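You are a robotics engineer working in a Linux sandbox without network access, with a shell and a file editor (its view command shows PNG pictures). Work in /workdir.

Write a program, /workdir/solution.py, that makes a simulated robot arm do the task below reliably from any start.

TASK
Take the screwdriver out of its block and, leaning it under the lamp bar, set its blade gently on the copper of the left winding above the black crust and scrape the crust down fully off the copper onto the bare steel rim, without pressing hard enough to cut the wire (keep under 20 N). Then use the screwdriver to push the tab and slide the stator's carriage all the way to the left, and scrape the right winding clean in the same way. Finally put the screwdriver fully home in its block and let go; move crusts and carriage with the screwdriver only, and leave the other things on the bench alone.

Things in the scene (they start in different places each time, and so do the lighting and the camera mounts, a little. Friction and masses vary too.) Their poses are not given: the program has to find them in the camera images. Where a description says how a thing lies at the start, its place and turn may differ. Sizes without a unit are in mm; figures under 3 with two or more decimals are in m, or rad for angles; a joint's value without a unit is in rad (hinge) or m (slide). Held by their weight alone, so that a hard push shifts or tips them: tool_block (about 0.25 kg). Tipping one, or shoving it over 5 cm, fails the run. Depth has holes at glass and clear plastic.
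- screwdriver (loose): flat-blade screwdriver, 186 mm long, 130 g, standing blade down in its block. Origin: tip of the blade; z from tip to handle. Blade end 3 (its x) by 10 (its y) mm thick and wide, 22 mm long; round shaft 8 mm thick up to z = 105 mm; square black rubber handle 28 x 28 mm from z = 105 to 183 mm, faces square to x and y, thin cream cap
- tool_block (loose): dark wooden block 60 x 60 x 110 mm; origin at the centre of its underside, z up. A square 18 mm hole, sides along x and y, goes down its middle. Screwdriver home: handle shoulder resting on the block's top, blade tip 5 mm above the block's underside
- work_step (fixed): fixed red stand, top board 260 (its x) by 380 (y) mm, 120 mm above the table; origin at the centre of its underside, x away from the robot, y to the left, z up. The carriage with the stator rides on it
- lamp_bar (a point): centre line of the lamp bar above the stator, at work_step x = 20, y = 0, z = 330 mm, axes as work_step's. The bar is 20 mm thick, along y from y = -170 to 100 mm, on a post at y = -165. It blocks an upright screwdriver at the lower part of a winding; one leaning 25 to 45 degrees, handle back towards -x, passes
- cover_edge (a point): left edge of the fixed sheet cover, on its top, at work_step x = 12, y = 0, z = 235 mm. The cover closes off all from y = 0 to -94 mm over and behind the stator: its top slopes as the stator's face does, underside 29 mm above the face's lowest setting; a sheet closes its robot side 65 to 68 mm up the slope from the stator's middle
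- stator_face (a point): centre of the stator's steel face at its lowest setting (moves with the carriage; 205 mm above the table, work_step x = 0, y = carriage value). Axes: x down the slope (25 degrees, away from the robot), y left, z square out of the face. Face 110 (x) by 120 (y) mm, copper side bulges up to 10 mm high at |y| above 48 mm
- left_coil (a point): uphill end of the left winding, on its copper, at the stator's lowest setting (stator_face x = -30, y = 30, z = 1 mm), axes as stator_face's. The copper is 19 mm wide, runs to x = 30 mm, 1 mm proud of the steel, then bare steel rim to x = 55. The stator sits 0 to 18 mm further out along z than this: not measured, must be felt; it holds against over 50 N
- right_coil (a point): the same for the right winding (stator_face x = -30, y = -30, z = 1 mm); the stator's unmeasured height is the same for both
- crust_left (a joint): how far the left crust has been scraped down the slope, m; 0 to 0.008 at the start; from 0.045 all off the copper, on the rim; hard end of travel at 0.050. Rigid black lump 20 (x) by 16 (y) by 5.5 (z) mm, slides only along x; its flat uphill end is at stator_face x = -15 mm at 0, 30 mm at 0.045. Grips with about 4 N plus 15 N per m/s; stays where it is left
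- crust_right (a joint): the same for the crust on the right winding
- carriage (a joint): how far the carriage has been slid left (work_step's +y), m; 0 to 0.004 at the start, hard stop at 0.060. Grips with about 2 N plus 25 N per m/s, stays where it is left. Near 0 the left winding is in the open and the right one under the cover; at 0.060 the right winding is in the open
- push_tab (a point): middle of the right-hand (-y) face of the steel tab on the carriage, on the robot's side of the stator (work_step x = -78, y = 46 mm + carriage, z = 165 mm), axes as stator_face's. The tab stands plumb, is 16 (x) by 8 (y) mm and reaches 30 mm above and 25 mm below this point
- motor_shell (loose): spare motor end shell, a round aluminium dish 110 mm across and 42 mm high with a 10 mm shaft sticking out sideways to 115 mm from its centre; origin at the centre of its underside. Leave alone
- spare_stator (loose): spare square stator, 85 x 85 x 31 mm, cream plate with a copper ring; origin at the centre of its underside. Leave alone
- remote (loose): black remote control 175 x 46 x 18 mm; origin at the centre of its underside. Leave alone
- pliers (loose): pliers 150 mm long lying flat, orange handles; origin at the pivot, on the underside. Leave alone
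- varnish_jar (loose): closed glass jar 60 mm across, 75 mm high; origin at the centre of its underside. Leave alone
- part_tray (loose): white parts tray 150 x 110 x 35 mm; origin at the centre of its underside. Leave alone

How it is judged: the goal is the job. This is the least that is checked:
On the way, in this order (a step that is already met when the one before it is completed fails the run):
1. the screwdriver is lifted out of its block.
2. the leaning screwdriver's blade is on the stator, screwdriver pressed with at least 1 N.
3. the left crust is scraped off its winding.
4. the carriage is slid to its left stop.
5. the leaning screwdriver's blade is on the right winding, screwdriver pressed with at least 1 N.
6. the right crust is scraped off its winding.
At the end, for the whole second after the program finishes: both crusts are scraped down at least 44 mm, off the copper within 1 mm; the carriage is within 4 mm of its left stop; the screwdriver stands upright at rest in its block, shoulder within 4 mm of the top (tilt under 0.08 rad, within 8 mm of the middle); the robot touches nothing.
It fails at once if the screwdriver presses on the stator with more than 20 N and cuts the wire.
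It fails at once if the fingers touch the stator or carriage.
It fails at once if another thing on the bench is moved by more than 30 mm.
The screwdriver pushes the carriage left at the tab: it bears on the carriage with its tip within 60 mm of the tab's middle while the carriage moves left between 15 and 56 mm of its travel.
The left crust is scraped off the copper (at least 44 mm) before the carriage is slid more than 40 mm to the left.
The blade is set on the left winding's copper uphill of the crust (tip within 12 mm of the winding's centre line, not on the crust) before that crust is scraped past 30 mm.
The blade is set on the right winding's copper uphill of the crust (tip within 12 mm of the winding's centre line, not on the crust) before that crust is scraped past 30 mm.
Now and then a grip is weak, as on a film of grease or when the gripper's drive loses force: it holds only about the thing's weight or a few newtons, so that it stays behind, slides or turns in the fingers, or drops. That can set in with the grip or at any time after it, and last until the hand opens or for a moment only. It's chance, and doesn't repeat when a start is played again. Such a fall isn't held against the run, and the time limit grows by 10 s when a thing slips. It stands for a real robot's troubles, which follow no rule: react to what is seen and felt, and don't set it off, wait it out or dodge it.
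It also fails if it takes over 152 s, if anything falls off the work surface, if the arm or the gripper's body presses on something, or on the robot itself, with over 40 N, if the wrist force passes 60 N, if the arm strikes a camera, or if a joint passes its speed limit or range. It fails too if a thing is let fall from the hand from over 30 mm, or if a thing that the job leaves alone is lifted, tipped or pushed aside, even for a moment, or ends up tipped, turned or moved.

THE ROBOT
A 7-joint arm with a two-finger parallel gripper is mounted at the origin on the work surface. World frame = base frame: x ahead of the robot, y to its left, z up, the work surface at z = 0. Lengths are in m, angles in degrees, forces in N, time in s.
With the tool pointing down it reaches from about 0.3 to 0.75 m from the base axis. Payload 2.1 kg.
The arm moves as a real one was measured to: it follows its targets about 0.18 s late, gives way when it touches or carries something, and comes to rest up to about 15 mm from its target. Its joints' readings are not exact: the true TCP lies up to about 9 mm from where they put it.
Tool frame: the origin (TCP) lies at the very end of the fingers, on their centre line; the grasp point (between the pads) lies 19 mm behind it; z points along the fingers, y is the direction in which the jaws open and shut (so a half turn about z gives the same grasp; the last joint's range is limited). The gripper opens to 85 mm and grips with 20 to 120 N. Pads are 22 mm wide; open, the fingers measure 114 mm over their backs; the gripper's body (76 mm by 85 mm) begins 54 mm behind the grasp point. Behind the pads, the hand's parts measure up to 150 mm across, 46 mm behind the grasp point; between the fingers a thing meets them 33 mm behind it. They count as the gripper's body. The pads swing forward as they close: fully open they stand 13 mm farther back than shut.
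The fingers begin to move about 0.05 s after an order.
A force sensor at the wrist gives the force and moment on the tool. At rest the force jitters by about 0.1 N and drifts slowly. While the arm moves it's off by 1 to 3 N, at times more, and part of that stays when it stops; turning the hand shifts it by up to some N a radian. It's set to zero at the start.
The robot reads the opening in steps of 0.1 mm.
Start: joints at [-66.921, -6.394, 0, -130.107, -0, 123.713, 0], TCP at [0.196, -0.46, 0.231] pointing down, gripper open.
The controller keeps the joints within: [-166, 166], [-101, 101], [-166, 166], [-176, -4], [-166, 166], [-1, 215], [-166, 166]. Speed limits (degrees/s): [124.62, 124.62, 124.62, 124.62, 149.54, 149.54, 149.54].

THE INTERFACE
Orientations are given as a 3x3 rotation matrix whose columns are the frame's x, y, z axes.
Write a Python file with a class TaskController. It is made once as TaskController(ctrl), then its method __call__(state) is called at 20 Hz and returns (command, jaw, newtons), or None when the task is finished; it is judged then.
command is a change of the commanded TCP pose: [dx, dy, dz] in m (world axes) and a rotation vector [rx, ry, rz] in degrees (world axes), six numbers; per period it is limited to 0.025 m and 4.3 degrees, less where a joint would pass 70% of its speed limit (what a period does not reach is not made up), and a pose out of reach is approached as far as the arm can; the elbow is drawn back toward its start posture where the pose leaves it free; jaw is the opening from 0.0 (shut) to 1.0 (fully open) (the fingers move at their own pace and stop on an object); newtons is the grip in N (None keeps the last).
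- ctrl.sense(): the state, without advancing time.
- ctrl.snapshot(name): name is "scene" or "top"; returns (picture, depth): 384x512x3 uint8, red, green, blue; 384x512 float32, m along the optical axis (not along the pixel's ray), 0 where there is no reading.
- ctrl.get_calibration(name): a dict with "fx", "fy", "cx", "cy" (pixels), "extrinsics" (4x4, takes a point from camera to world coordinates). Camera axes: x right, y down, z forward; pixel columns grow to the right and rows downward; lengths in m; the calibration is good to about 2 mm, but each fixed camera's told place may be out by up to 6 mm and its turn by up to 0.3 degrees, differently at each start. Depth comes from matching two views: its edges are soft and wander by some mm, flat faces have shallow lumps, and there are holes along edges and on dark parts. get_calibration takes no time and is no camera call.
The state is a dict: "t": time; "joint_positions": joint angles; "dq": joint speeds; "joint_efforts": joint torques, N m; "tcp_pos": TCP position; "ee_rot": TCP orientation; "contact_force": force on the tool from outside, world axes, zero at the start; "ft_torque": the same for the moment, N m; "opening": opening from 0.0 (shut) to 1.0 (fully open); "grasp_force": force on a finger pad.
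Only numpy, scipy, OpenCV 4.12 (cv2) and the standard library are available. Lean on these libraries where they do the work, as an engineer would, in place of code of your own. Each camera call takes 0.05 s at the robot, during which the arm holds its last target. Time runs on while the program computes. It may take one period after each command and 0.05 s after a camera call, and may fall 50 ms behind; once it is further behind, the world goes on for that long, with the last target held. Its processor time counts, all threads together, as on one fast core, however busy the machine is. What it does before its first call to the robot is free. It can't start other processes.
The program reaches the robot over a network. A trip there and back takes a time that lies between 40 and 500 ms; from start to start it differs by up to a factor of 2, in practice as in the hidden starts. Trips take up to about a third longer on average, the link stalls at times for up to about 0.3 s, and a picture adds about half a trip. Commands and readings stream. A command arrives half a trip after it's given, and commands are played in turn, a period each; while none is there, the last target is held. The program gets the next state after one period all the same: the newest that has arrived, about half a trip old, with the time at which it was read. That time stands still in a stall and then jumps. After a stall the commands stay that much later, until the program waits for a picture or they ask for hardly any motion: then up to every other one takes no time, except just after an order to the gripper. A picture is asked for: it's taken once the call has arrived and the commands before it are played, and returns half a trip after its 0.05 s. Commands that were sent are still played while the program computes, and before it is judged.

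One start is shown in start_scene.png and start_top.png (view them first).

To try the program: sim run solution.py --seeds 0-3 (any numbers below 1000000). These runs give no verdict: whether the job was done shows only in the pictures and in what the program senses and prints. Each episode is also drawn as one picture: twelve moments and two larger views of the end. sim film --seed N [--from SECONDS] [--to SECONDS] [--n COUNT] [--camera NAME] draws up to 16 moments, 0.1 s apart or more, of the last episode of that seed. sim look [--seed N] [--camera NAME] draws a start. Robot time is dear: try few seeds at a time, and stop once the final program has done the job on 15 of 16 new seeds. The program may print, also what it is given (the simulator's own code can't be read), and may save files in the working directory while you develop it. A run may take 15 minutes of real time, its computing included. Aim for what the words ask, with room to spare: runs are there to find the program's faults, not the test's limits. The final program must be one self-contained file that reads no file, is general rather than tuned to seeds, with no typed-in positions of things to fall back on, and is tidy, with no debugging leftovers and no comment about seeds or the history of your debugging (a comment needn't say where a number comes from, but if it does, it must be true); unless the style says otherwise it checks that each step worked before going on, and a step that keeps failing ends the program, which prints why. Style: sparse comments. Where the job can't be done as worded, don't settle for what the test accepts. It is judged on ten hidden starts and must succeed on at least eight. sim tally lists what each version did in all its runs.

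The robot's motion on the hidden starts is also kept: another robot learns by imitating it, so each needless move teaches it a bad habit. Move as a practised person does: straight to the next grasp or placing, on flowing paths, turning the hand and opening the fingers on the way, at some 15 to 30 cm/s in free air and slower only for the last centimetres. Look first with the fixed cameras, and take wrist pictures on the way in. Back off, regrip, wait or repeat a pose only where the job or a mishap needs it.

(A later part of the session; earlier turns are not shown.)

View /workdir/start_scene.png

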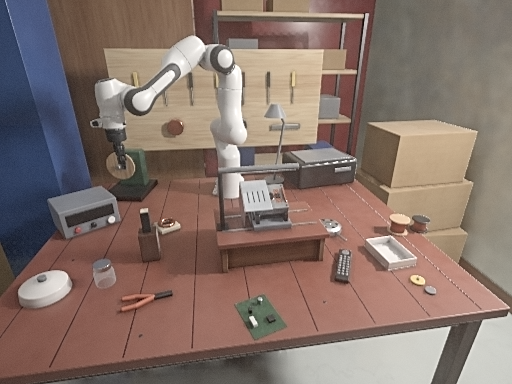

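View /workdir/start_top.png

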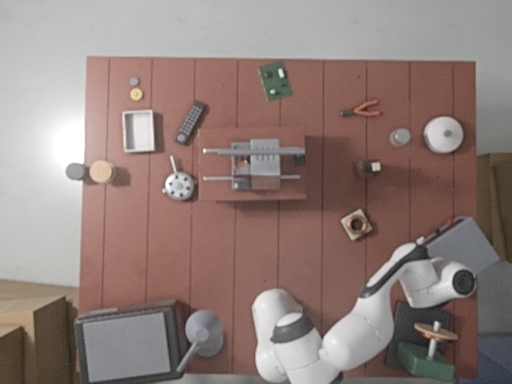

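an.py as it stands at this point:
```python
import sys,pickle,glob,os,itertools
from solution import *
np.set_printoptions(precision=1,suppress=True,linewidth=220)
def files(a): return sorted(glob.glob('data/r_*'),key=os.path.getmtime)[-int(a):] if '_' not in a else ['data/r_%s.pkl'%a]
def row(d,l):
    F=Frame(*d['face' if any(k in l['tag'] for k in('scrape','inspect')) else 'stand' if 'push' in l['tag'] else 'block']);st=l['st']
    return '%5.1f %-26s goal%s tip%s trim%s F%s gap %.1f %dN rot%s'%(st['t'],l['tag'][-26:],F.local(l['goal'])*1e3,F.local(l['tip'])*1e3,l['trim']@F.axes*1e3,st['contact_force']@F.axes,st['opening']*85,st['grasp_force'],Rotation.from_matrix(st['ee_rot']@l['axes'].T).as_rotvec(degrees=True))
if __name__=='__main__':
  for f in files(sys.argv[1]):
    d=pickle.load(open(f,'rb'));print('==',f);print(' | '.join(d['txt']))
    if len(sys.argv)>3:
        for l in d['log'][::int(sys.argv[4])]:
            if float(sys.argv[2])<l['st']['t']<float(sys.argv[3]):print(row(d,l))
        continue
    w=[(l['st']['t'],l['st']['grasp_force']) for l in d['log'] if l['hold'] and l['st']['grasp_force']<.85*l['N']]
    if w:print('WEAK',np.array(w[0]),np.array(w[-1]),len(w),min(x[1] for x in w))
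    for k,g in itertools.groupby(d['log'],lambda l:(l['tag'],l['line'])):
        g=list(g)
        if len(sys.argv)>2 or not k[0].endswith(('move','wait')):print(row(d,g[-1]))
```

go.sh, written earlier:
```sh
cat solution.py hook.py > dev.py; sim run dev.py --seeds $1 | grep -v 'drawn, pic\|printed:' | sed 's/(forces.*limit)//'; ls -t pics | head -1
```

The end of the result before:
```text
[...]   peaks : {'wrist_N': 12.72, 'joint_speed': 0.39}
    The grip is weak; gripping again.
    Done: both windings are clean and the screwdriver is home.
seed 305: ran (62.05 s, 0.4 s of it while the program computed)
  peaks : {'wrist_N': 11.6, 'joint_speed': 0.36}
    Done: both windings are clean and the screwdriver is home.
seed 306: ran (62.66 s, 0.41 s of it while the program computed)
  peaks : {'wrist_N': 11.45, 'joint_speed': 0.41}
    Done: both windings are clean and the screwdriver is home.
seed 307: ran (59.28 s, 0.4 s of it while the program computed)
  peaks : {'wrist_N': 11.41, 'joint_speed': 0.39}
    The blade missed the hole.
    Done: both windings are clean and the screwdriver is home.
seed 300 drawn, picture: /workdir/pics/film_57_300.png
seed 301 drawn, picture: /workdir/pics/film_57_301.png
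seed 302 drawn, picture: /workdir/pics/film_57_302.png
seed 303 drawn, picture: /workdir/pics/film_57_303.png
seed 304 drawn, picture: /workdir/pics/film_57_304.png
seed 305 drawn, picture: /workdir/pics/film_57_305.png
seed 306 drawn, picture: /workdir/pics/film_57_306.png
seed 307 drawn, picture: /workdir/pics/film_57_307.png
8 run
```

```bash
cd /workdir; sim run solution.py --seeds 308-315 | sed 's/(forces.*limit)//' | grep -v 'printed:\|drawn'; python3 - <<'E'
import cv2,glob,numpy as np
T=[]
for s in range(300,316):
    im=cv2.imread(sorted(glob.glob('pics/film_*_%d.png'%s))[-1])[830:1030,690:1120].copy();cv2.putText(im,str(s),(5,20),0,.6,(0,255,255),2);T.append(cv2.resize(im,None,fx=1.15,fy=1.15,interpolation=cv2.INTER_CUBIC))
cv2.imwrite('a.png',np.vstack([np.hstack(T[i:i+4]) for i in range(0,16,4)]))
E
```

View /workdir/a.png

```text
seed 308: ran (62.76 s, 0.42 s of it while the program computed)
  peaks : {'wrist_N': 10.43, 'joint_speed': 0.38}
    The grip is weak; gripping again.
    Done: both windings are clean and the screwdriver is home.
seed 309: ran (70.54 s, 0.43 s of it while the program computed)
  peaks : {'wrist_N': 13.22, 'joint_speed': 0.39}
    The grip is weak; gripping again.
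    Done: both windings are clean and the screwdriver is home.
seed 310: ran (61.08 s, 0.41 s of it while the program computed)
  peaks : {'wrist_N': 10.67, 'joint_speed': 0.35}
    Done: both windings are clean and the screwdriver is home.
seed 311: ran (69.49 s, 0.42 s of it while the program computed)
  peaks : {'wrist_N': 11.34, 'joint_speed': 0.47}
    Done: both windings are clean and the screwdriver is home.
seed 312: ran (59.55 s, 0.41 s of it while the program computed)
  peaks : {'wrist_N': 11.85, 'joint_speed': 0.32}
    Done: both windings are clean and the screwdriver is home.
seed 313: ran (68.23 s, 0.41 s of it while the program computed)
  peaks : {'wrist_N': 11.54, 'joint_speed': 0.38}
    Done: both windings are clean and the screwdriver is home.
seed 314: ran (62.48 s, 0.37 s of it while the program computed)
  peaks : {'wrist_N': 10.61, 'joint_speed': 0.4}
    The grip is weak; gripping again.
    Done: both windings are clean and the screwdriver is home.
seed 315: ran (65.24 s, 0.45 s of it while the program computed)
  peaks : {'wrist_N': 12.68, 'joint_speed': 0.53}
    The grip is weak; gripping again.
    Done: both windings are clean and the screwdriver is home.
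8 run
```

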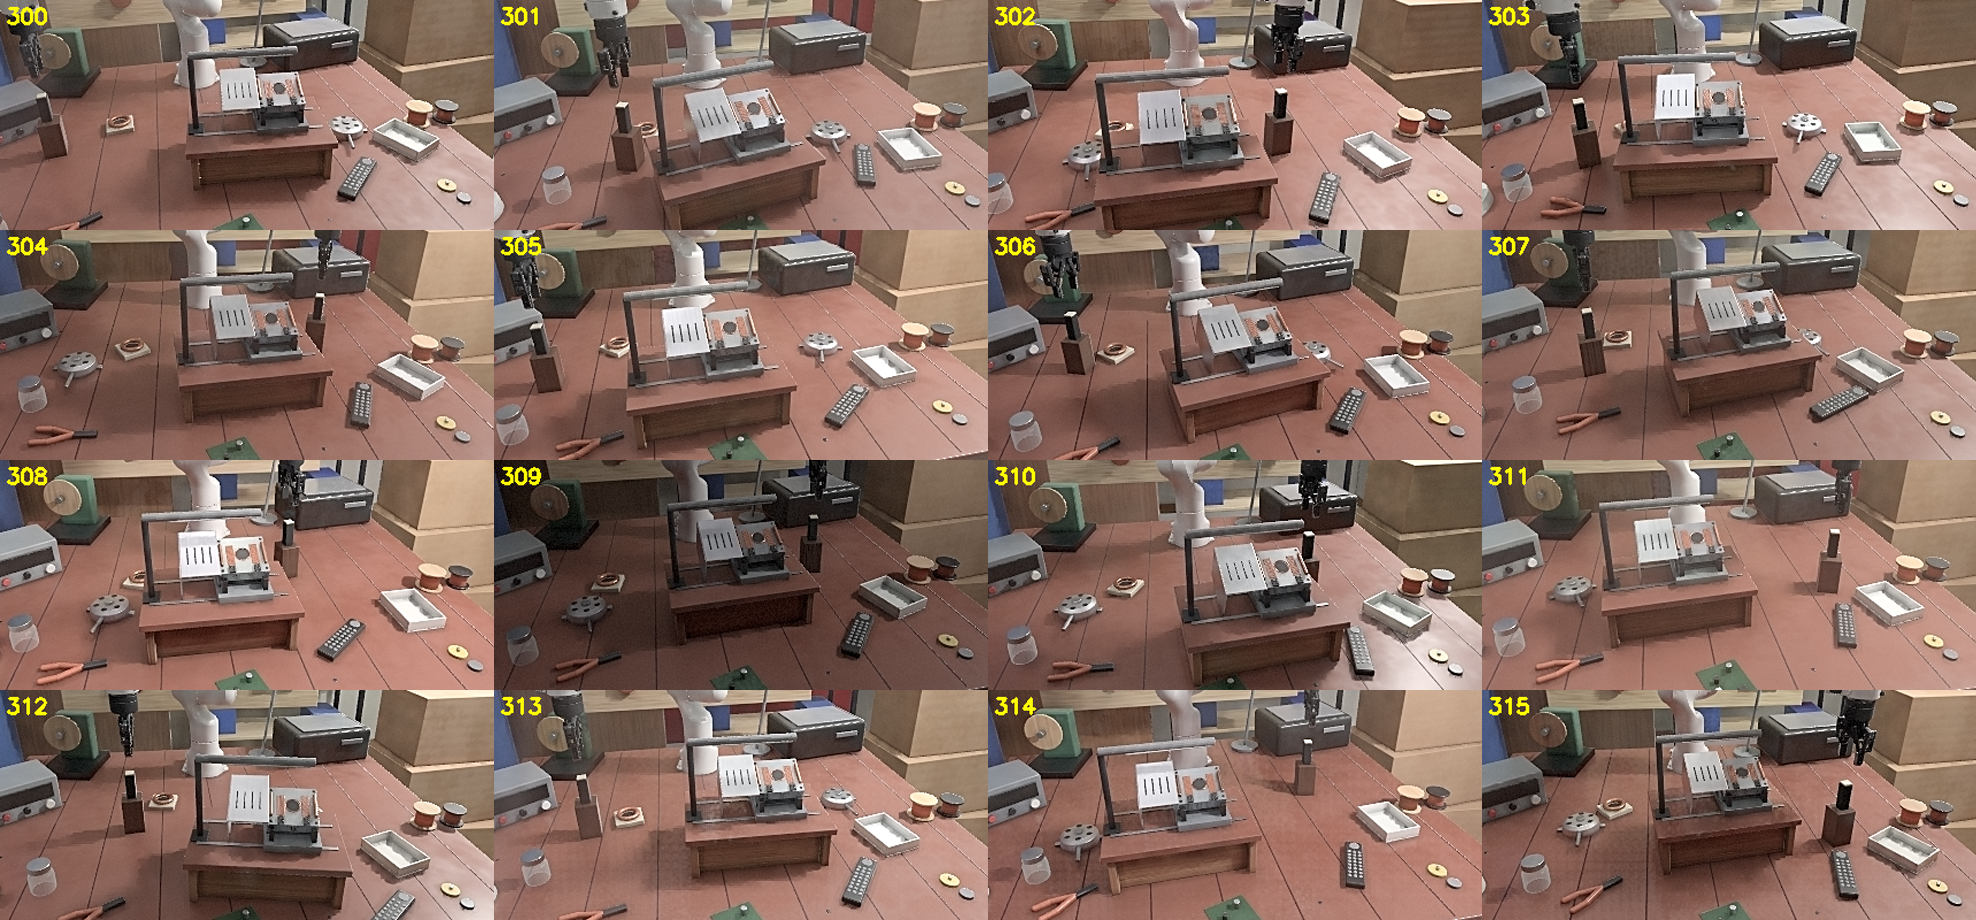

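```bash
cd /workdir; sh go.sh 308-309; sh go.sh 314-314; python3 - <<'E'
from an import *
for f in files('12'):
    d=pickle.load(open(f,'rb'));L=[l for l in d['log'] if l['hold']];print(f,'first',round(L[0]['st']['grasp_force']),'min',round(min(l['st']['grasp_force'] for l in L)))
E
sim tally | tail -8; awk 'length>110' solution.py; sed -n 1,48p solution.py
```

```text
seed 308: ran (60.8 s, 0.51 s of it while the program computed)
  peaks : {'wrist_N': 10.83, 'joint_speed': 0.37}
    id 603_230 lag 13 stand [ 0.604 -0.019  0.001] block [0.348 0.231 0.   ]
    Done: both windings are clean and the screwdriver is home.
seed 309: ran (74.52 s, 0.5 s of it while the program computed)
  peaks : {'wrist_N': 12.22, 'joint_speed': 0.39}
    id 549_350 lag 15 stand [0.55  0.065 0.   ] block [0.366 0.35  0.   ]
    The screwdriver slipped out of the fingers.
    Done: both windings are clean and the screwdriver is home.
2 run
film_67_309.png
seed 314: ran (63.59 s, 0.48 s of it while the program computed)
  peaks : {'wrist_N': 10.79, 'joint_speed': 0.4}
    id 591_370 lag 13 stand [ 0.592 -0.084 -0.   ] block [0.32 0.37 0.  ]
    The grip is weak; gripping again.
    Done: both windings are clean and the screwdriver is home.
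1 run
film_68_314.png
data/r_538_254.pkl first 88 min 88
data/r_580_344.pkl first 87 min 87
data/r_491_432.pkl first 88 min 88
data/r_523_375.pkl first 88 min 88
data/r_615_360.pkl first 88 min 88
data/r_494_424.pkl first 88 min 88
data/r_597_408.pkl first 88 min 88
data/r_505_444.pkl first 88 min 88
data/r_538_299.pkl first 21 min 21
data/r_603_230.pkl first 88 min 88
data/r_549_350.pkl first 88 min 0
data/r_591_370.pkl first 89 min 88
version 6, dev.py: 4 runs, on seeds 6-9; peak wrist force 12 N, highest fall 0 mm, largest shift of a thing to be left alone 0 mm
version 7, dev.py: 8 runs, on seeds 10-17; peak wrist force 12 N, highest fall 0 mm, largest shift of a thing to be left alone 0 mm
version 8, fault.py: 1 runs, on seeds 14; peak wrist force 12 N, highest fall 0 mm, largest shift of a thing to be left alone 0 mm
version 9, dev.py: 8 runs, on seeds 100-107; peak wrist force 13 N, highest fall 0 mm, largest shift of a thing to be left alone 0 mm
version 10, dev.py: 8 runs, on seeds 200-207; peak wrist force 13 N, highest fall 0 mm, largest shift of a thing to be left alone 0 mm
version 11, fault.py: 1 runs, on seeds 107; peak wrist force 12 N, highest fall 0 mm, largest shift of a thing to be left alone 0 mm
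version 12, solution.py as it stands: 16 runs, on seeds 300-315; peak wrist force 13 N, highest fall 0 mm, largest shift of a thing to be left alone 0 mm
version 13, dev.py: 3 runs, on seeds 308-309,314; peak wrist force 12 N, highest fall 13 mm, largest shift of a thing to be left alone 0 mm
"""Scrape both stator windings with the screwdriver, then put it back in its block.

Places are kept as the scene camera sees them. The hand and the held screwdriver are measured
in the same camera, so that its mounting error and the joints' errors cancel.
"""
from collections import deque

import cv2
import numpy as np
from scipy import interpolate, ndimage, optimize
from scipy.spatial.transform import Rotation


def rot(axis, degrees):
    return Rotation.from_euler(axis, degrees, degrees=True).as_matrix()


DT = 0.05
UP = np.array([0.0, 0.0, 1.0])
LEVEL = np.diag([1.0, 1.0, 0.0])
HAND_DOWN = np.array([[0.0, -1, 0], [-1, 0, 0], [0, 0, -1]])  # jaws shut along x
PAD_BACK = 0.019
JAW_SPAN = 0.085
JAW_OPEN = 0.75
EMPTY = np.array([0.0, PAD_BACK, 0.0])
GRIP_N, FIRM_GRIP_N = 90.0, 120.0

SHOULDER, HANDLE_HALF = 0.105, 0.014
BLOCK_TOP, HOME_TIP = 0.110, 0.005
GRASP_HEIGHT = 0.146
TOOL_SAG = 0.004

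SLOPE = rot("y", 25)
FACE = np.array([0.0, 0.0, 0.205])
COVER_TOP = 0.032
WINDING_Y, COPPER_END = 0.030, 0.030
CRUST_STOP = 0.035
TRAVEL = 0.060
TAB = np.array([-0.072, 0.046, 0.171])  # where the tip meets the tab
BLADE_HALF = 0.005
SCRAPE_LEAN, PUSH_LEAN = 34.0, 18.0
PRESS_N = 3.5
STROKE_STIFFNESS = 1200.0  # N/m, of the arm along the slope


class Failed(Exception):
    pass
```

```bash
cd /workdir; python3 an.py 591_370 8.8 12.2 1|cut -c1-140; python3 an.py 549_350 9.4 14 3|cut -c1-140; sim film --seed 309 --from 9.5 --to 18 --n 8
```

```text
== data/r_591_370.pkl
1.0 stator [ 0.5 -0.5] | 1.0 cap [319.2 370.5 -10. ] q=93 | 1.0 cap [319.9 370.1 -10. ] q=90 | 6.3 wrist [-2.9  0.7  0.1] | 16.9 wrist [ 0.2
  8.8 move                       goal[ 0.  -1.6  2.6] tip[-1.7 -0.2  4.7] trim[ 0.5 -1.7 -0.2] F[-0.   0.2  0.6] gap 27.7 10N rot[0.3 0.9 0.
  8.8 move                       goal[-0.  -1.5  2.7] tip[-1.7 -0.2  4.7] trim[ 0.6 -1.8 -0.6] F[0.1 0.3 0.6] gap 27.8 8N rot[0.3 0.9 0.4]
  8.9 move                       goal[-0.  -1.3  3. ] tip[-1.7 -0.2  4.7] trim[ 0.8 -1.9 -1. ] F[0.1 0.3 0.5] gap 27.8 7N rot[0.3 0.9 0.4]
  9.0 move                       goal[ 0.  -1.1  3.3] tip[-1.7 -0.2  4.7] trim[ 0.9 -1.9 -1.4] F[-0.   0.2  0.7] gap 27.8 7N rot[0.3 0.9 0.4
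  9.1 move                       goal[-0.  -0.9  3.7] tip[-1.7 -0.2  4.7] trim[ 0.9 -2.  -1.7] F[-0.1  0.   1.1] gap 27.8 7N rot[0.2 0.9 0.4
  9.1 move                       goal[ 0.  -0.6  4.1] tip[-1.7 -0.2  4.6] trim[ 1.  -2.1 -2. ] F[-0.1  0.3  0.6] gap 27.8 7N rot[0.2 0.9 0.4
  9.1 move                       goal[-0.  -0.4  4.5] tip[-1.7 -0.2  4.5] trim[ 1.1 -2.2 -2.3] F[-0.1  0.1  0.9] gap 27.8 7N rot[0.2 0.9 0.4
  9.2 move                       goal[ 0.  -0.2  4.7] tip[-1.7 -0.2  4.5] trim[ 1.1 -2.3 -2.2] F[-0.   0.2  0.5] gap 27.8 7N rot[0.2 0.9 0.4
  9.2 move                       goal[-0.  -0.1  4.9] tip[-1.7 -0.2  4.5] trim[ 1.2 -2.3 -2.1] F[-0.2  0.4  0.6] gap 27.8 7N rot[0.2 0.9 0.4
  9.3 move                       goal[-0. -0.  5.] tip[-1.7 -0.2  4.5] trim[ 1.3 -2.4 -2. ] F[-0.1  0.4  0.5] gap 27.8 7N rot[0.2 0.9 0.4]
  9.3 move                       goal[0. 0. 5.] tip[-1.5 -0.   4.8] trim[ 1.4 -2.5 -2.1] F[-0.3  0.3  1.5] gap 26.3 117N rot[0.2 0.9 0.4]
  9.4 release/move               goal[-0. -0.  5.] tip[-1.5 -0.   4.8] trim[ 1.5 -2.6 -2.2] F[-0.2  0.6  1.3] gap 26.3 117N rot[0.2 0.9 0.4]
  9.4 release/move               goal[0. 0. 5.] tip[-1.5 -0.   4.8] trim[ 1.6 -2.7 -2.2] F[-0.2  0.2  1.4] gap 26.3 117N rot[0.2 0.9 0.4]
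  9.4 release/move               goal[0. 0. 5.] tip[-1.5 -0.   4.8] trim[ 1.7 -2.7 -2.3] F[-0.2  0.3  1.3] gap 26.3 117N rot[0.2 0.9 0.4]
  9.5 release/move               goal[0. 0. 5.] tip[-1.5 -0.   4.8] trim[ 1.8 -2.8 -2.4] F[-0.3  0.5  1.4] gap 26.3 117N rot[0.2 0.9 0.4]
  9.6 release/move               goal[0. 0. 5.] tip[-1.5  0.   4.8] trim[ 1.9 -2.7 -2.4] F[-0.5  0.2  1.5] gap 26.3 117N rot[0.2 0.9 0.4]
  9.6 release/move               goal[-0. -0.  5.] tip[-1.5  0.   4.8] trim[ 2.  -2.7 -2.4] F[-0.3  0.3  1.3] gap 26.3 117N rot[0.2 0.9 0.4]
  9.7 release/move               goal[0. 0. 5.] tip[-1.5  0.   4.8] trim[ 2.  -2.7 -2.4] F[-0.5  0.3  1.4] gap 26.3 117N rot[0.2 0.9 0.4]
  9.7 release/move               goal[0. 0. 5.] tip[-1.5  0.   4.8] trim[ 2.1 -2.7 -2.4] F[-0.3  0.5  1.3] gap 26.3 117N rot[0.2 0.9 0.4]
  9.8 release/move               goal[0. 0. 5.] tip[-1.5  0.1  4.8] trim[ 2.2 -2.6 -2.3] F[-0.5  0.2  1.4] gap 26.3 117N rot[0.2 0.9 0.4]
  9.8 release/move               goal[0. 0. 5.] tip[-1.5  0.   4.8] trim[ 2.3 -2.6 -2.3] F[-0.   0.5 -0.4] gap 27.0 62N rot[0.2 0.9 0.4]
  9.9 release/move               goal[-0. -0.  5.] tip[-1.5 -0.2  4.7] trim[ 2.3 -2.6 -2.3] F[-0.3  0.1 -0.1] gap 33.4 0N rot[0.2 0.9 0.4]
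  9.9 release/move               goal[0. 0. 5.] tip[-1.1 -0.4  4.7] trim[ 2.3 -2.5 -2.3] F[0.  0.4 0.4] gap 43.3 0N rot[0.2 0.9 0.3]
 10.0 take/move                  goal[  0.    1.3 148.7] tip[  1.5   0.6 148.4] trim[ 2.  -2.4 -2.3] F[0.  0.4 0.2] gap 48.2 0N rot[0.2 0.9 
 10.0 take/move                  goal[ -0.    1.2 148.6] tip[  1.8   0.5 148.4] trim[ 1.7 -2.3 -2.3] F[0.1 0.2 0.6] gap 55.6 0N rot[0.2 0.9 
 10.1 take/move                  goal[ -0.    0.9 148.5] tip[  2.    0.3 148.4] trim[ 1.3 -2.2 -2.3] F[0.2 0.3 0.2] gap 62.6 0N rot[0.3 0.9 
 10.1 take/move                  goal[  0.    0.6 148.2] tip[  2.1   0.3 148.4] trim[ 1.1 -2.1 -2.4] F[0.1 0.3 0. ] gap 63.6 0N rot[0.3 0.9 
 10.2 take/move                  goal[  0.    0.2 147.8] tip[  2.2   0.2 148.4] trim[ 0.8 -2.  -2.3] F[0.1 0.3 0. ] gap 63.7 0N rot[0.4 0.9 
 10.2 take/move                  goal[  0.    0.  147.2] tip[  2.3   0.2 148.5] trim[ 0.6 -1.9 -2.3] F[-0.1  0.3 -0. ] gap 63.7 0N rot[0.4 0
 10.3 take/move                  goal[  0.    0.  146.7] tip[  2.3   0.1 148.4] trim[ 0.4 -1.9 -2.2] F[0.  0.1 0.2] gap 63.7 0N rot[0.4 0.9 
 10.3 take/move                  goal[ -0.   -0.  146.4] tip[  2.3   0.1 148.4] trim[ 0.3 -1.8 -2.2] F[0.1 0.2 0.1] gap 63.7 0N rot[0.4 0.9 
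 10.3 take/move                  goal[ -0.   -0.  146.2] tip[  2.3   0.1 148.5] trim[ 0.2 -1.8 -2.2] F[-0.1  0.3  0.1] gap 63.7 0N rot[0.4 0
 10.4 take/move                  goal[  0.    0.  146.1] tip[  2.3   0.1 148.5] trim[ 0.1 -1.8 -2.2] F[-0.   0.4 -0. ] gap 63.7 0N rot[0.4 0
 10.5 take/move                  goal[  0.   0. 146.] tip[  2.3   0.1 148.5] trim[ 0.1 -1.7 -2.2] F[-0.2  0.2  0.1] gap 63.7 0N rot[0.4 0.9 
 10.6 take/move                  goal[  0.   0. 146.] tip[  2.2   0.2 148.5] trim[-0.  -1.7 -2.2] F[-0.   0.2  0. ] gap 63.7 0N rot[0.4 0.9 
 10.6 take/close                 goal[  0.   0. 146.] tip[  2.2   0.2 148.5] trim[-0.1 -1.6 -2.2] F[-0.2  0.1  0.1] gap 63.7 0N rot[0.4 0.9 
 10.6 take/close                 goal[  0.   0. 146.] tip[  2.    0.3 148.5] trim[-0.2 -1.7 -2.2] F[-0.2  0.2  0.1] gap 63.7 0N rot[0.4 0.9 
 10.7 take/close                 goal[  0.   0. 146.] tip[  1.8   0.4 148.4] trim[-0.3 -1.7 -2.3] F[-0.3  0.3  0.1] gap 63.7 0N rot[0.4 0.9 
 10.7 take/close                 goal[  0.   0. 146.] tip[  1.4   0.3 148.2] trim[-0.3 -1.7 -2.3] F[-0.3  0.1  0.2] gap 63.7 0N rot[0.4 0.9 
 10.8 take/close                 goal[  0.   0. 146.] tip[  1.2   0.2 148. ] trim[-0.3 -1.8 -2.3] F[-0.2 -0.   0.2] gap 63.7 0N rot[0.3 1.  
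 10.8 take/close                 goal[  0.   0. 146.] tip[  0.9  -0.  147.7] trim[-0.3 -1.8 -2.3] F[-0.2  0.4  0.2] gap 63.7 0N rot[0.3 1.  
 10.9 take/close                 goal[  0.   0. 146.] tip[  0.5  -0.2 147.4] trim[-0.2 -1.8 -2.4] F[-0.3  0.1  0.2] gap 63.7 0N rot[0.3 1.  
 10.9 take/close                 goal[  0.   0. 146.] tip[  0.3  -0.3 147.2] trim[-0.2 -1.7 -2.4] F[-0.1  0.3  0.1] gap 63.7 0N rot[0.3 1.  
 11.0 take/close                 goal[  0.   0. 146.] tip[  0.2  -0.4 147.1] trim[-0.1 -1.7 -2.3] F[-0.1  0.3  0.2] gap 63.7 0N rot[0.2 1.  
 11.1 take/close                 goal[  0.   0. 146.] tip[  0.1  -0.4 147. ] trim[-0.  -1.7 -2.3] F[-0.1  0.2 -0.1] gap 61.3 0N rot[0.2 1.  
 11.1 take/close                 goal[  0.   0. 146.] tip[  0.   -0.5 146.9] trim[ 0.  -1.7 -2.3] F[0.1 0.3 0.1] gap 55.6 0N rot[0.2 1.  0.4
 11.1 take/close                 goal[  0.   0. 146.] tip[ -0.1  -0.4 146.9] trim[ 0.1 -1.6 -2.3] F[-0.1  0.2  0.2] gap 48.2 0N rot[0.2 1.  
 11.2 take/close                 goal[  0.   0. 146.] tip[ -0.1  -0.4 146.8] trim[ 0.1 -1.6 -2.3] F[-0.2  0.2  0.2] gap 40.7 0N rot[0.2 1.  
 11.2 take/close                 goal[  0.   0. 146.] tip[ -0.2  -0.4 146.8] trim[ 0.2 -1.6 -2.3] F[-0.1  0.4  0.2] gap 33.1 0N rot[0.2 1.  
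 11.3 take/close                 goal[  0.   0. 146.] tip[ -0.   -0.3 146.9] trim[ 0.2 -1.6 -2.3] F[-0.1 -0.4  4.9] gap 26.8 89N rot[0.3 1. 
 11.3 take/close                 goal[  0.   0. 146.] tip[  0.3  -0.2 147.1] trim[ 0.2 -1.6 -2.4] F[-0.5  0.   3. ] gap 26.8 88N rot[0.3 0.9
 11.4 take/close                 goal[  0.   0. 146.] tip[  0.3  -0.2 147.1] trim[ 0.1 -1.6 -2.5] F[-0.  -0.2  2.5] gap 26.8 88N rot[0.3 0.9
 11.4 take/close                 goal[  0.   0. 146.] tip[  0.3  -0.2 147.1] trim[ 0.1 -1.6 -2.6] F[-0.3 -0.2  2.2] gap 26.8 88N rot[0.3 0.9
 11.5 work/move                  goal[-0.  -0.1  4. ] tip[-2.1 -0.   5. ] trim[ 0.3 -1.6  0.9] F[-0.4 -0.3  2.3] gap 26.8 88N rot[0.3 0.9 0.
 11.6 work/move                  goal[-0.  -0.1  4.1] tip[-2.1 -0.   5. ] trim[ 0.5 -1.6  0.4] F[-0.3 -0.3  2.3] gap 26.8 88N rot[0.3 0.9 0.
 11.6 work/move                  goal[-0.  -0.1  4.6] tip[-2.1 -0.   5. ] trim[ 0.7 -1.7 -0.1] F[-0.4 -0.2  2.3] gap 26.8 88N rot[0.3 0.9 0.
 11.6 work/move                  goal[ 0.  -0.1  5.4] tip[-2.1 -0.   5. ] trim[ 0.9 -1.7 -0.5] F[-0.3 -0.3  2.3] gap 26.8 88N rot[0.3 0.9 0.
 11.7 work/move                  goal[ 0.  -0.1  6.9] tip[-2.1  0.   5. ] trim[ 1.1 -1.7 -0.8] F[-0.3 -0.2  2.1] gap 26.8 88N rot[0.3 0.9 0.
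 11.7 work/move                  goal[ 0.  -0.1  8.9] tip[-2.1  0.   5. ] trim[ 1.2 -1.7 -1.2] F[-0.4 -0.2  2.3] gap 26.8 88N rot[0.3 0.9 0.
 11.8 work/move                  goal[-0.  -0.1 11.6] tip[-2.1  0.   5. ] trim[ 1.3 -1.7 -1.4] F[-0.4 -0.2  2.4] gap 26.8 88N rot[0.3 0.9 0.
 11.8 work/move                  goal[-0.  -0.1 14.9] tip[-2.1  0.   5. ] trim[ 1.4 -1.7 -1.7] F[-0.3 -0.3  2.3] gap 26.8 88N rot[0.3 0.9 0.
 11.9 work/move                  goal[ 0.  -0.1 18.8] tip[-2.1  0.   5. ] trim[ 1.5 -1.7 -1.9] F[-0.4 -0.2  2.3] gap 26.8 88N rot[0.3 0.9 0.
 11.9 work/move                  goal[-0.  -0.1 23. ] tip[-2.1  0.   5. ] trim[ 1.6 -1.7 -2.1] F[-0.4 -0.2  2.1] gap 26.8 88N rot[0.3 0.9 0.
 12.0 work/move                  goal[-0.  -0.1 27.5] tip[-2.1  0.   5. ] trim[ 1.7 -1.7 -1.9] F[-0.3 -0.2  2.3] gap 26.8 88N rot[0.2 0.9 0.
 12.1 work/move                  goal[-0.  -0.1 32.1] tip[-2.1  0.   5. ] trim[ 1.8 -1.7 -1.7] F[-0.6 -0.1  2.1] gap 26.8 88N rot[0.2 0.9 0.
 12.1 work/move                  goal[ 0.  -0.1 36.8] tip[-2.1  0.   5. ] trim[ 1.9 -1.7 -1.6] F[-0.7  0.   2.2] gap 26.8 88N rot[0.2 0.9 0.
 12.2 work/move                  goal[-0.  -0.1 41.7] tip[-2.1  0.   5. ] trim[ 2.1 -1.7 -1.4] F[-0.6  0.   2.3] gap 26.8 88N rot[0.2 0.9 0.
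== data/r_549_350.pkl
1.4 stator [-0.8 -1.2] | 1.4 cap [368.2 344.1  -7.5] q=107 | 1.4 cap [366.  350.1  -7.5] q=76 | 7.1 wrist [-1.9 -1.5  0. ] | 13.8 cap [373.9
  9.5 take/close                 goal[ -7.5  -3.6 146. ] tip[ -6.8  -3.6 147.3] trim[ 0.  -0.8 -1.3] F[-0.  0.  0.] gap 63.7 0N rot[0.3 1.  
  9.7 take/close                 goal[ -7.5  -3.6 146. ] tip[ -6.7  -3.5 147.1] trim[-0.1 -0.8 -1.5] F[ 0.1  0.1 -0.2] gap 60.2 0N rot[0.2 1
  9.8 take/close                 goal[ -7.5  -3.6 146. ] tip[ -6.8  -3.5 147. ] trim[-0.2 -0.8 -1.5] F[ 0.  -0.   0.2] gap 34.4 0N rot[0.2 0
 10.0 take/close                 goal[ -7.5  -3.6 146. ] tip[ -6.1  -3.3 147.3] trim[-0.5 -0.9 -1.7] F[-0.2 -0.1  2.5] gap 26.8 88N rot[0.2 
 10.1 work/move                  goal[-7.5 -4.2  3.9] tip[-8.1 -3.6  5. ] trim[-0.3 -1.1  1.1] F[-0.6 -0.3  3.5] gap 26.8 88N rot[0.2 0.8 0.
 10.2 work/move                  goal[-7.5 -4.2  6.6] tip[-8.1 -3.7  5. ] trim[-0.  -1.2 -0.1] F[-0.6 -0.4  4.8] gap 26.8 88N rot[0.2 0.8 0.
 10.4 work/move                  goal[-7.5 -4.1 14.6] tip[-8.  -3.7  5. ] trim[ 0.1 -1.2 -0.9] F[-0.6 -0.9  4.9] gap 26.8 88N rot[0.1 0.7 0.
 10.6 work/move                  goal[-7.5 -4.  26.9] tip[-8.  -3.7  5. ] trim[ 0.1 -1.3 -1.6] F[-0.7 -0.7  4.8] gap 26.8 88N rot[0.1 0.7 0.
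 10.7 work/move                  goal[-7.5 -3.9 40.9] tip[-7.9 -3.8  5. ] trim[ 0.1 -1.4 -1.3] F[-0.6 -0.6  4.9] gap 26.8 88N rot[0.  0.7 0.
 10.9 work/move                  goal[-7.5 -3.8 55.9] tip[-7.8 -3.8  5. ] trim[ 0.2 -1.4 -0.8] F[-0.6 -0.5  3.4] gap 26.8 88N rot[-0.   0.7 
 11.0 work/move                  goal[-7.5 -3.7 72.1] tip[-7.8 -3.8  5.1] trim[ 0.2 -1.5 -0.4] F[-0.9 -0.4  2.7] gap 26.8 88N rot[-0.   0.6 
 11.2 work/move                  goal[-7.5 -3.7 89.5] tip[-7.7 -3.8  5.2] trim[ 0.2 -1.5 -0.2] F[-0.5  0.3 -0.4] gap 26.6 88N rot[-0.1  0.6 
 11.2 work/move                  goal[ -7.5  -3.7 108.3] tip[-7.5 -3.8  5.3] trim[ 0.1 -1.5 -0.2] F[-0.2  0.3 -1.6] gap 26.6 88N rot[-0.1  0
 11.4 work/move                  goal[ -7.5  -3.6 128.6] tip[-6.  -4.1  8.4] trim[ 0.1 -1.5 -0.2] F[-0.3  0.5 -1.7] gap 26.6 88N rot[-0.   0
 11.6 work/move                  goal[ -7.4  -3.7 150.6] tip[-4.2 -6.4 29. ] trim[ 0.1 -1.5 -0.2] F[ 0.1  1.4 -2.6] gap 26.6 88N rot[-0.2 -0
 11.8 work/move                  goal[ -6.3  -6.9 174. ] tip[-3.  -6.9 44.4] trim[ 0.1 -1.5 -0.2] F[-0.2  0.2 -2.1] gap 26.6 88N rot[-0.3  0
 11.9 work/move                  goal[ -3.3 -15.8 197.8] tip[-2.  -7.4 59.3] trim[ 0.1 -1.5 -0.2] F[ 1.2  0.6 -1.5] gap 26.8 61N rot[-0.4  0
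 12.0 recover/withdraw/move      goal[ -4.7 -25.5 355. ] tip[ -2.5  -6.1 220.4] trim[ 0.1 -1.5 -4.2] F[-0.6  1.  -2.3] gap 11.0 0N rot[-0.4 
 12.2 recover/withdraw/move      goal[ -4.7 -25.5 355. ] tip[ -1.9  -6.3 244.7] trim[ 0.1 -1.5 -4.2] F[-0.3 -0.1 -0.2] gap 0.0 0N rot[-0.4  
 12.4 recover/withdraw/move      goal[ -4.7 -25.5 355. ] tip[ -1.7  -6.6 265.2] trim[ 0.1 -1.5 -4.2] F[0.6 1.5 0.3] gap 0.0 0N rot[-0.5  0.9
 12.5 recover/withdraw/move      goal[ -4.7 -25.5 355. ] tip[ -1.5  -7.4 292.2] trim[ 0.1 -1.5 -4.2] F[-0.2 -0.9 -0.2] gap 0.0 0N rot[-0.5  
 12.7 recover/withdraw/look/wait goal[ -4.7 -25.5 355. ] tip[ -1.2 -10.7 315.6] trim[ 0.1 -1.5 -4.2] F[-0.4  1.1 -2.4] gap 0.0 0N rot[-0.4  
 12.8 recover/withdraw/look/wait goal[ -4.7 -25.5 355. ] tip[ -1.  -16.4 333.8] trim[ 0.1 -1.5 -4.2] F[-0.7  1.4  0.5] gap 3.6 0N rot[-0.2  
 12.9 take/move                  goal[ -4.7 -25.5 354.9] tip[ -2.6 -23.6 350.3] trim[-0.2 -1.1 -4. ] F[ 0.3 -0.4  1.2] gap 20.7 0N rot[ 0.1 
picture: /workdir/pics/part_1_309.png
```

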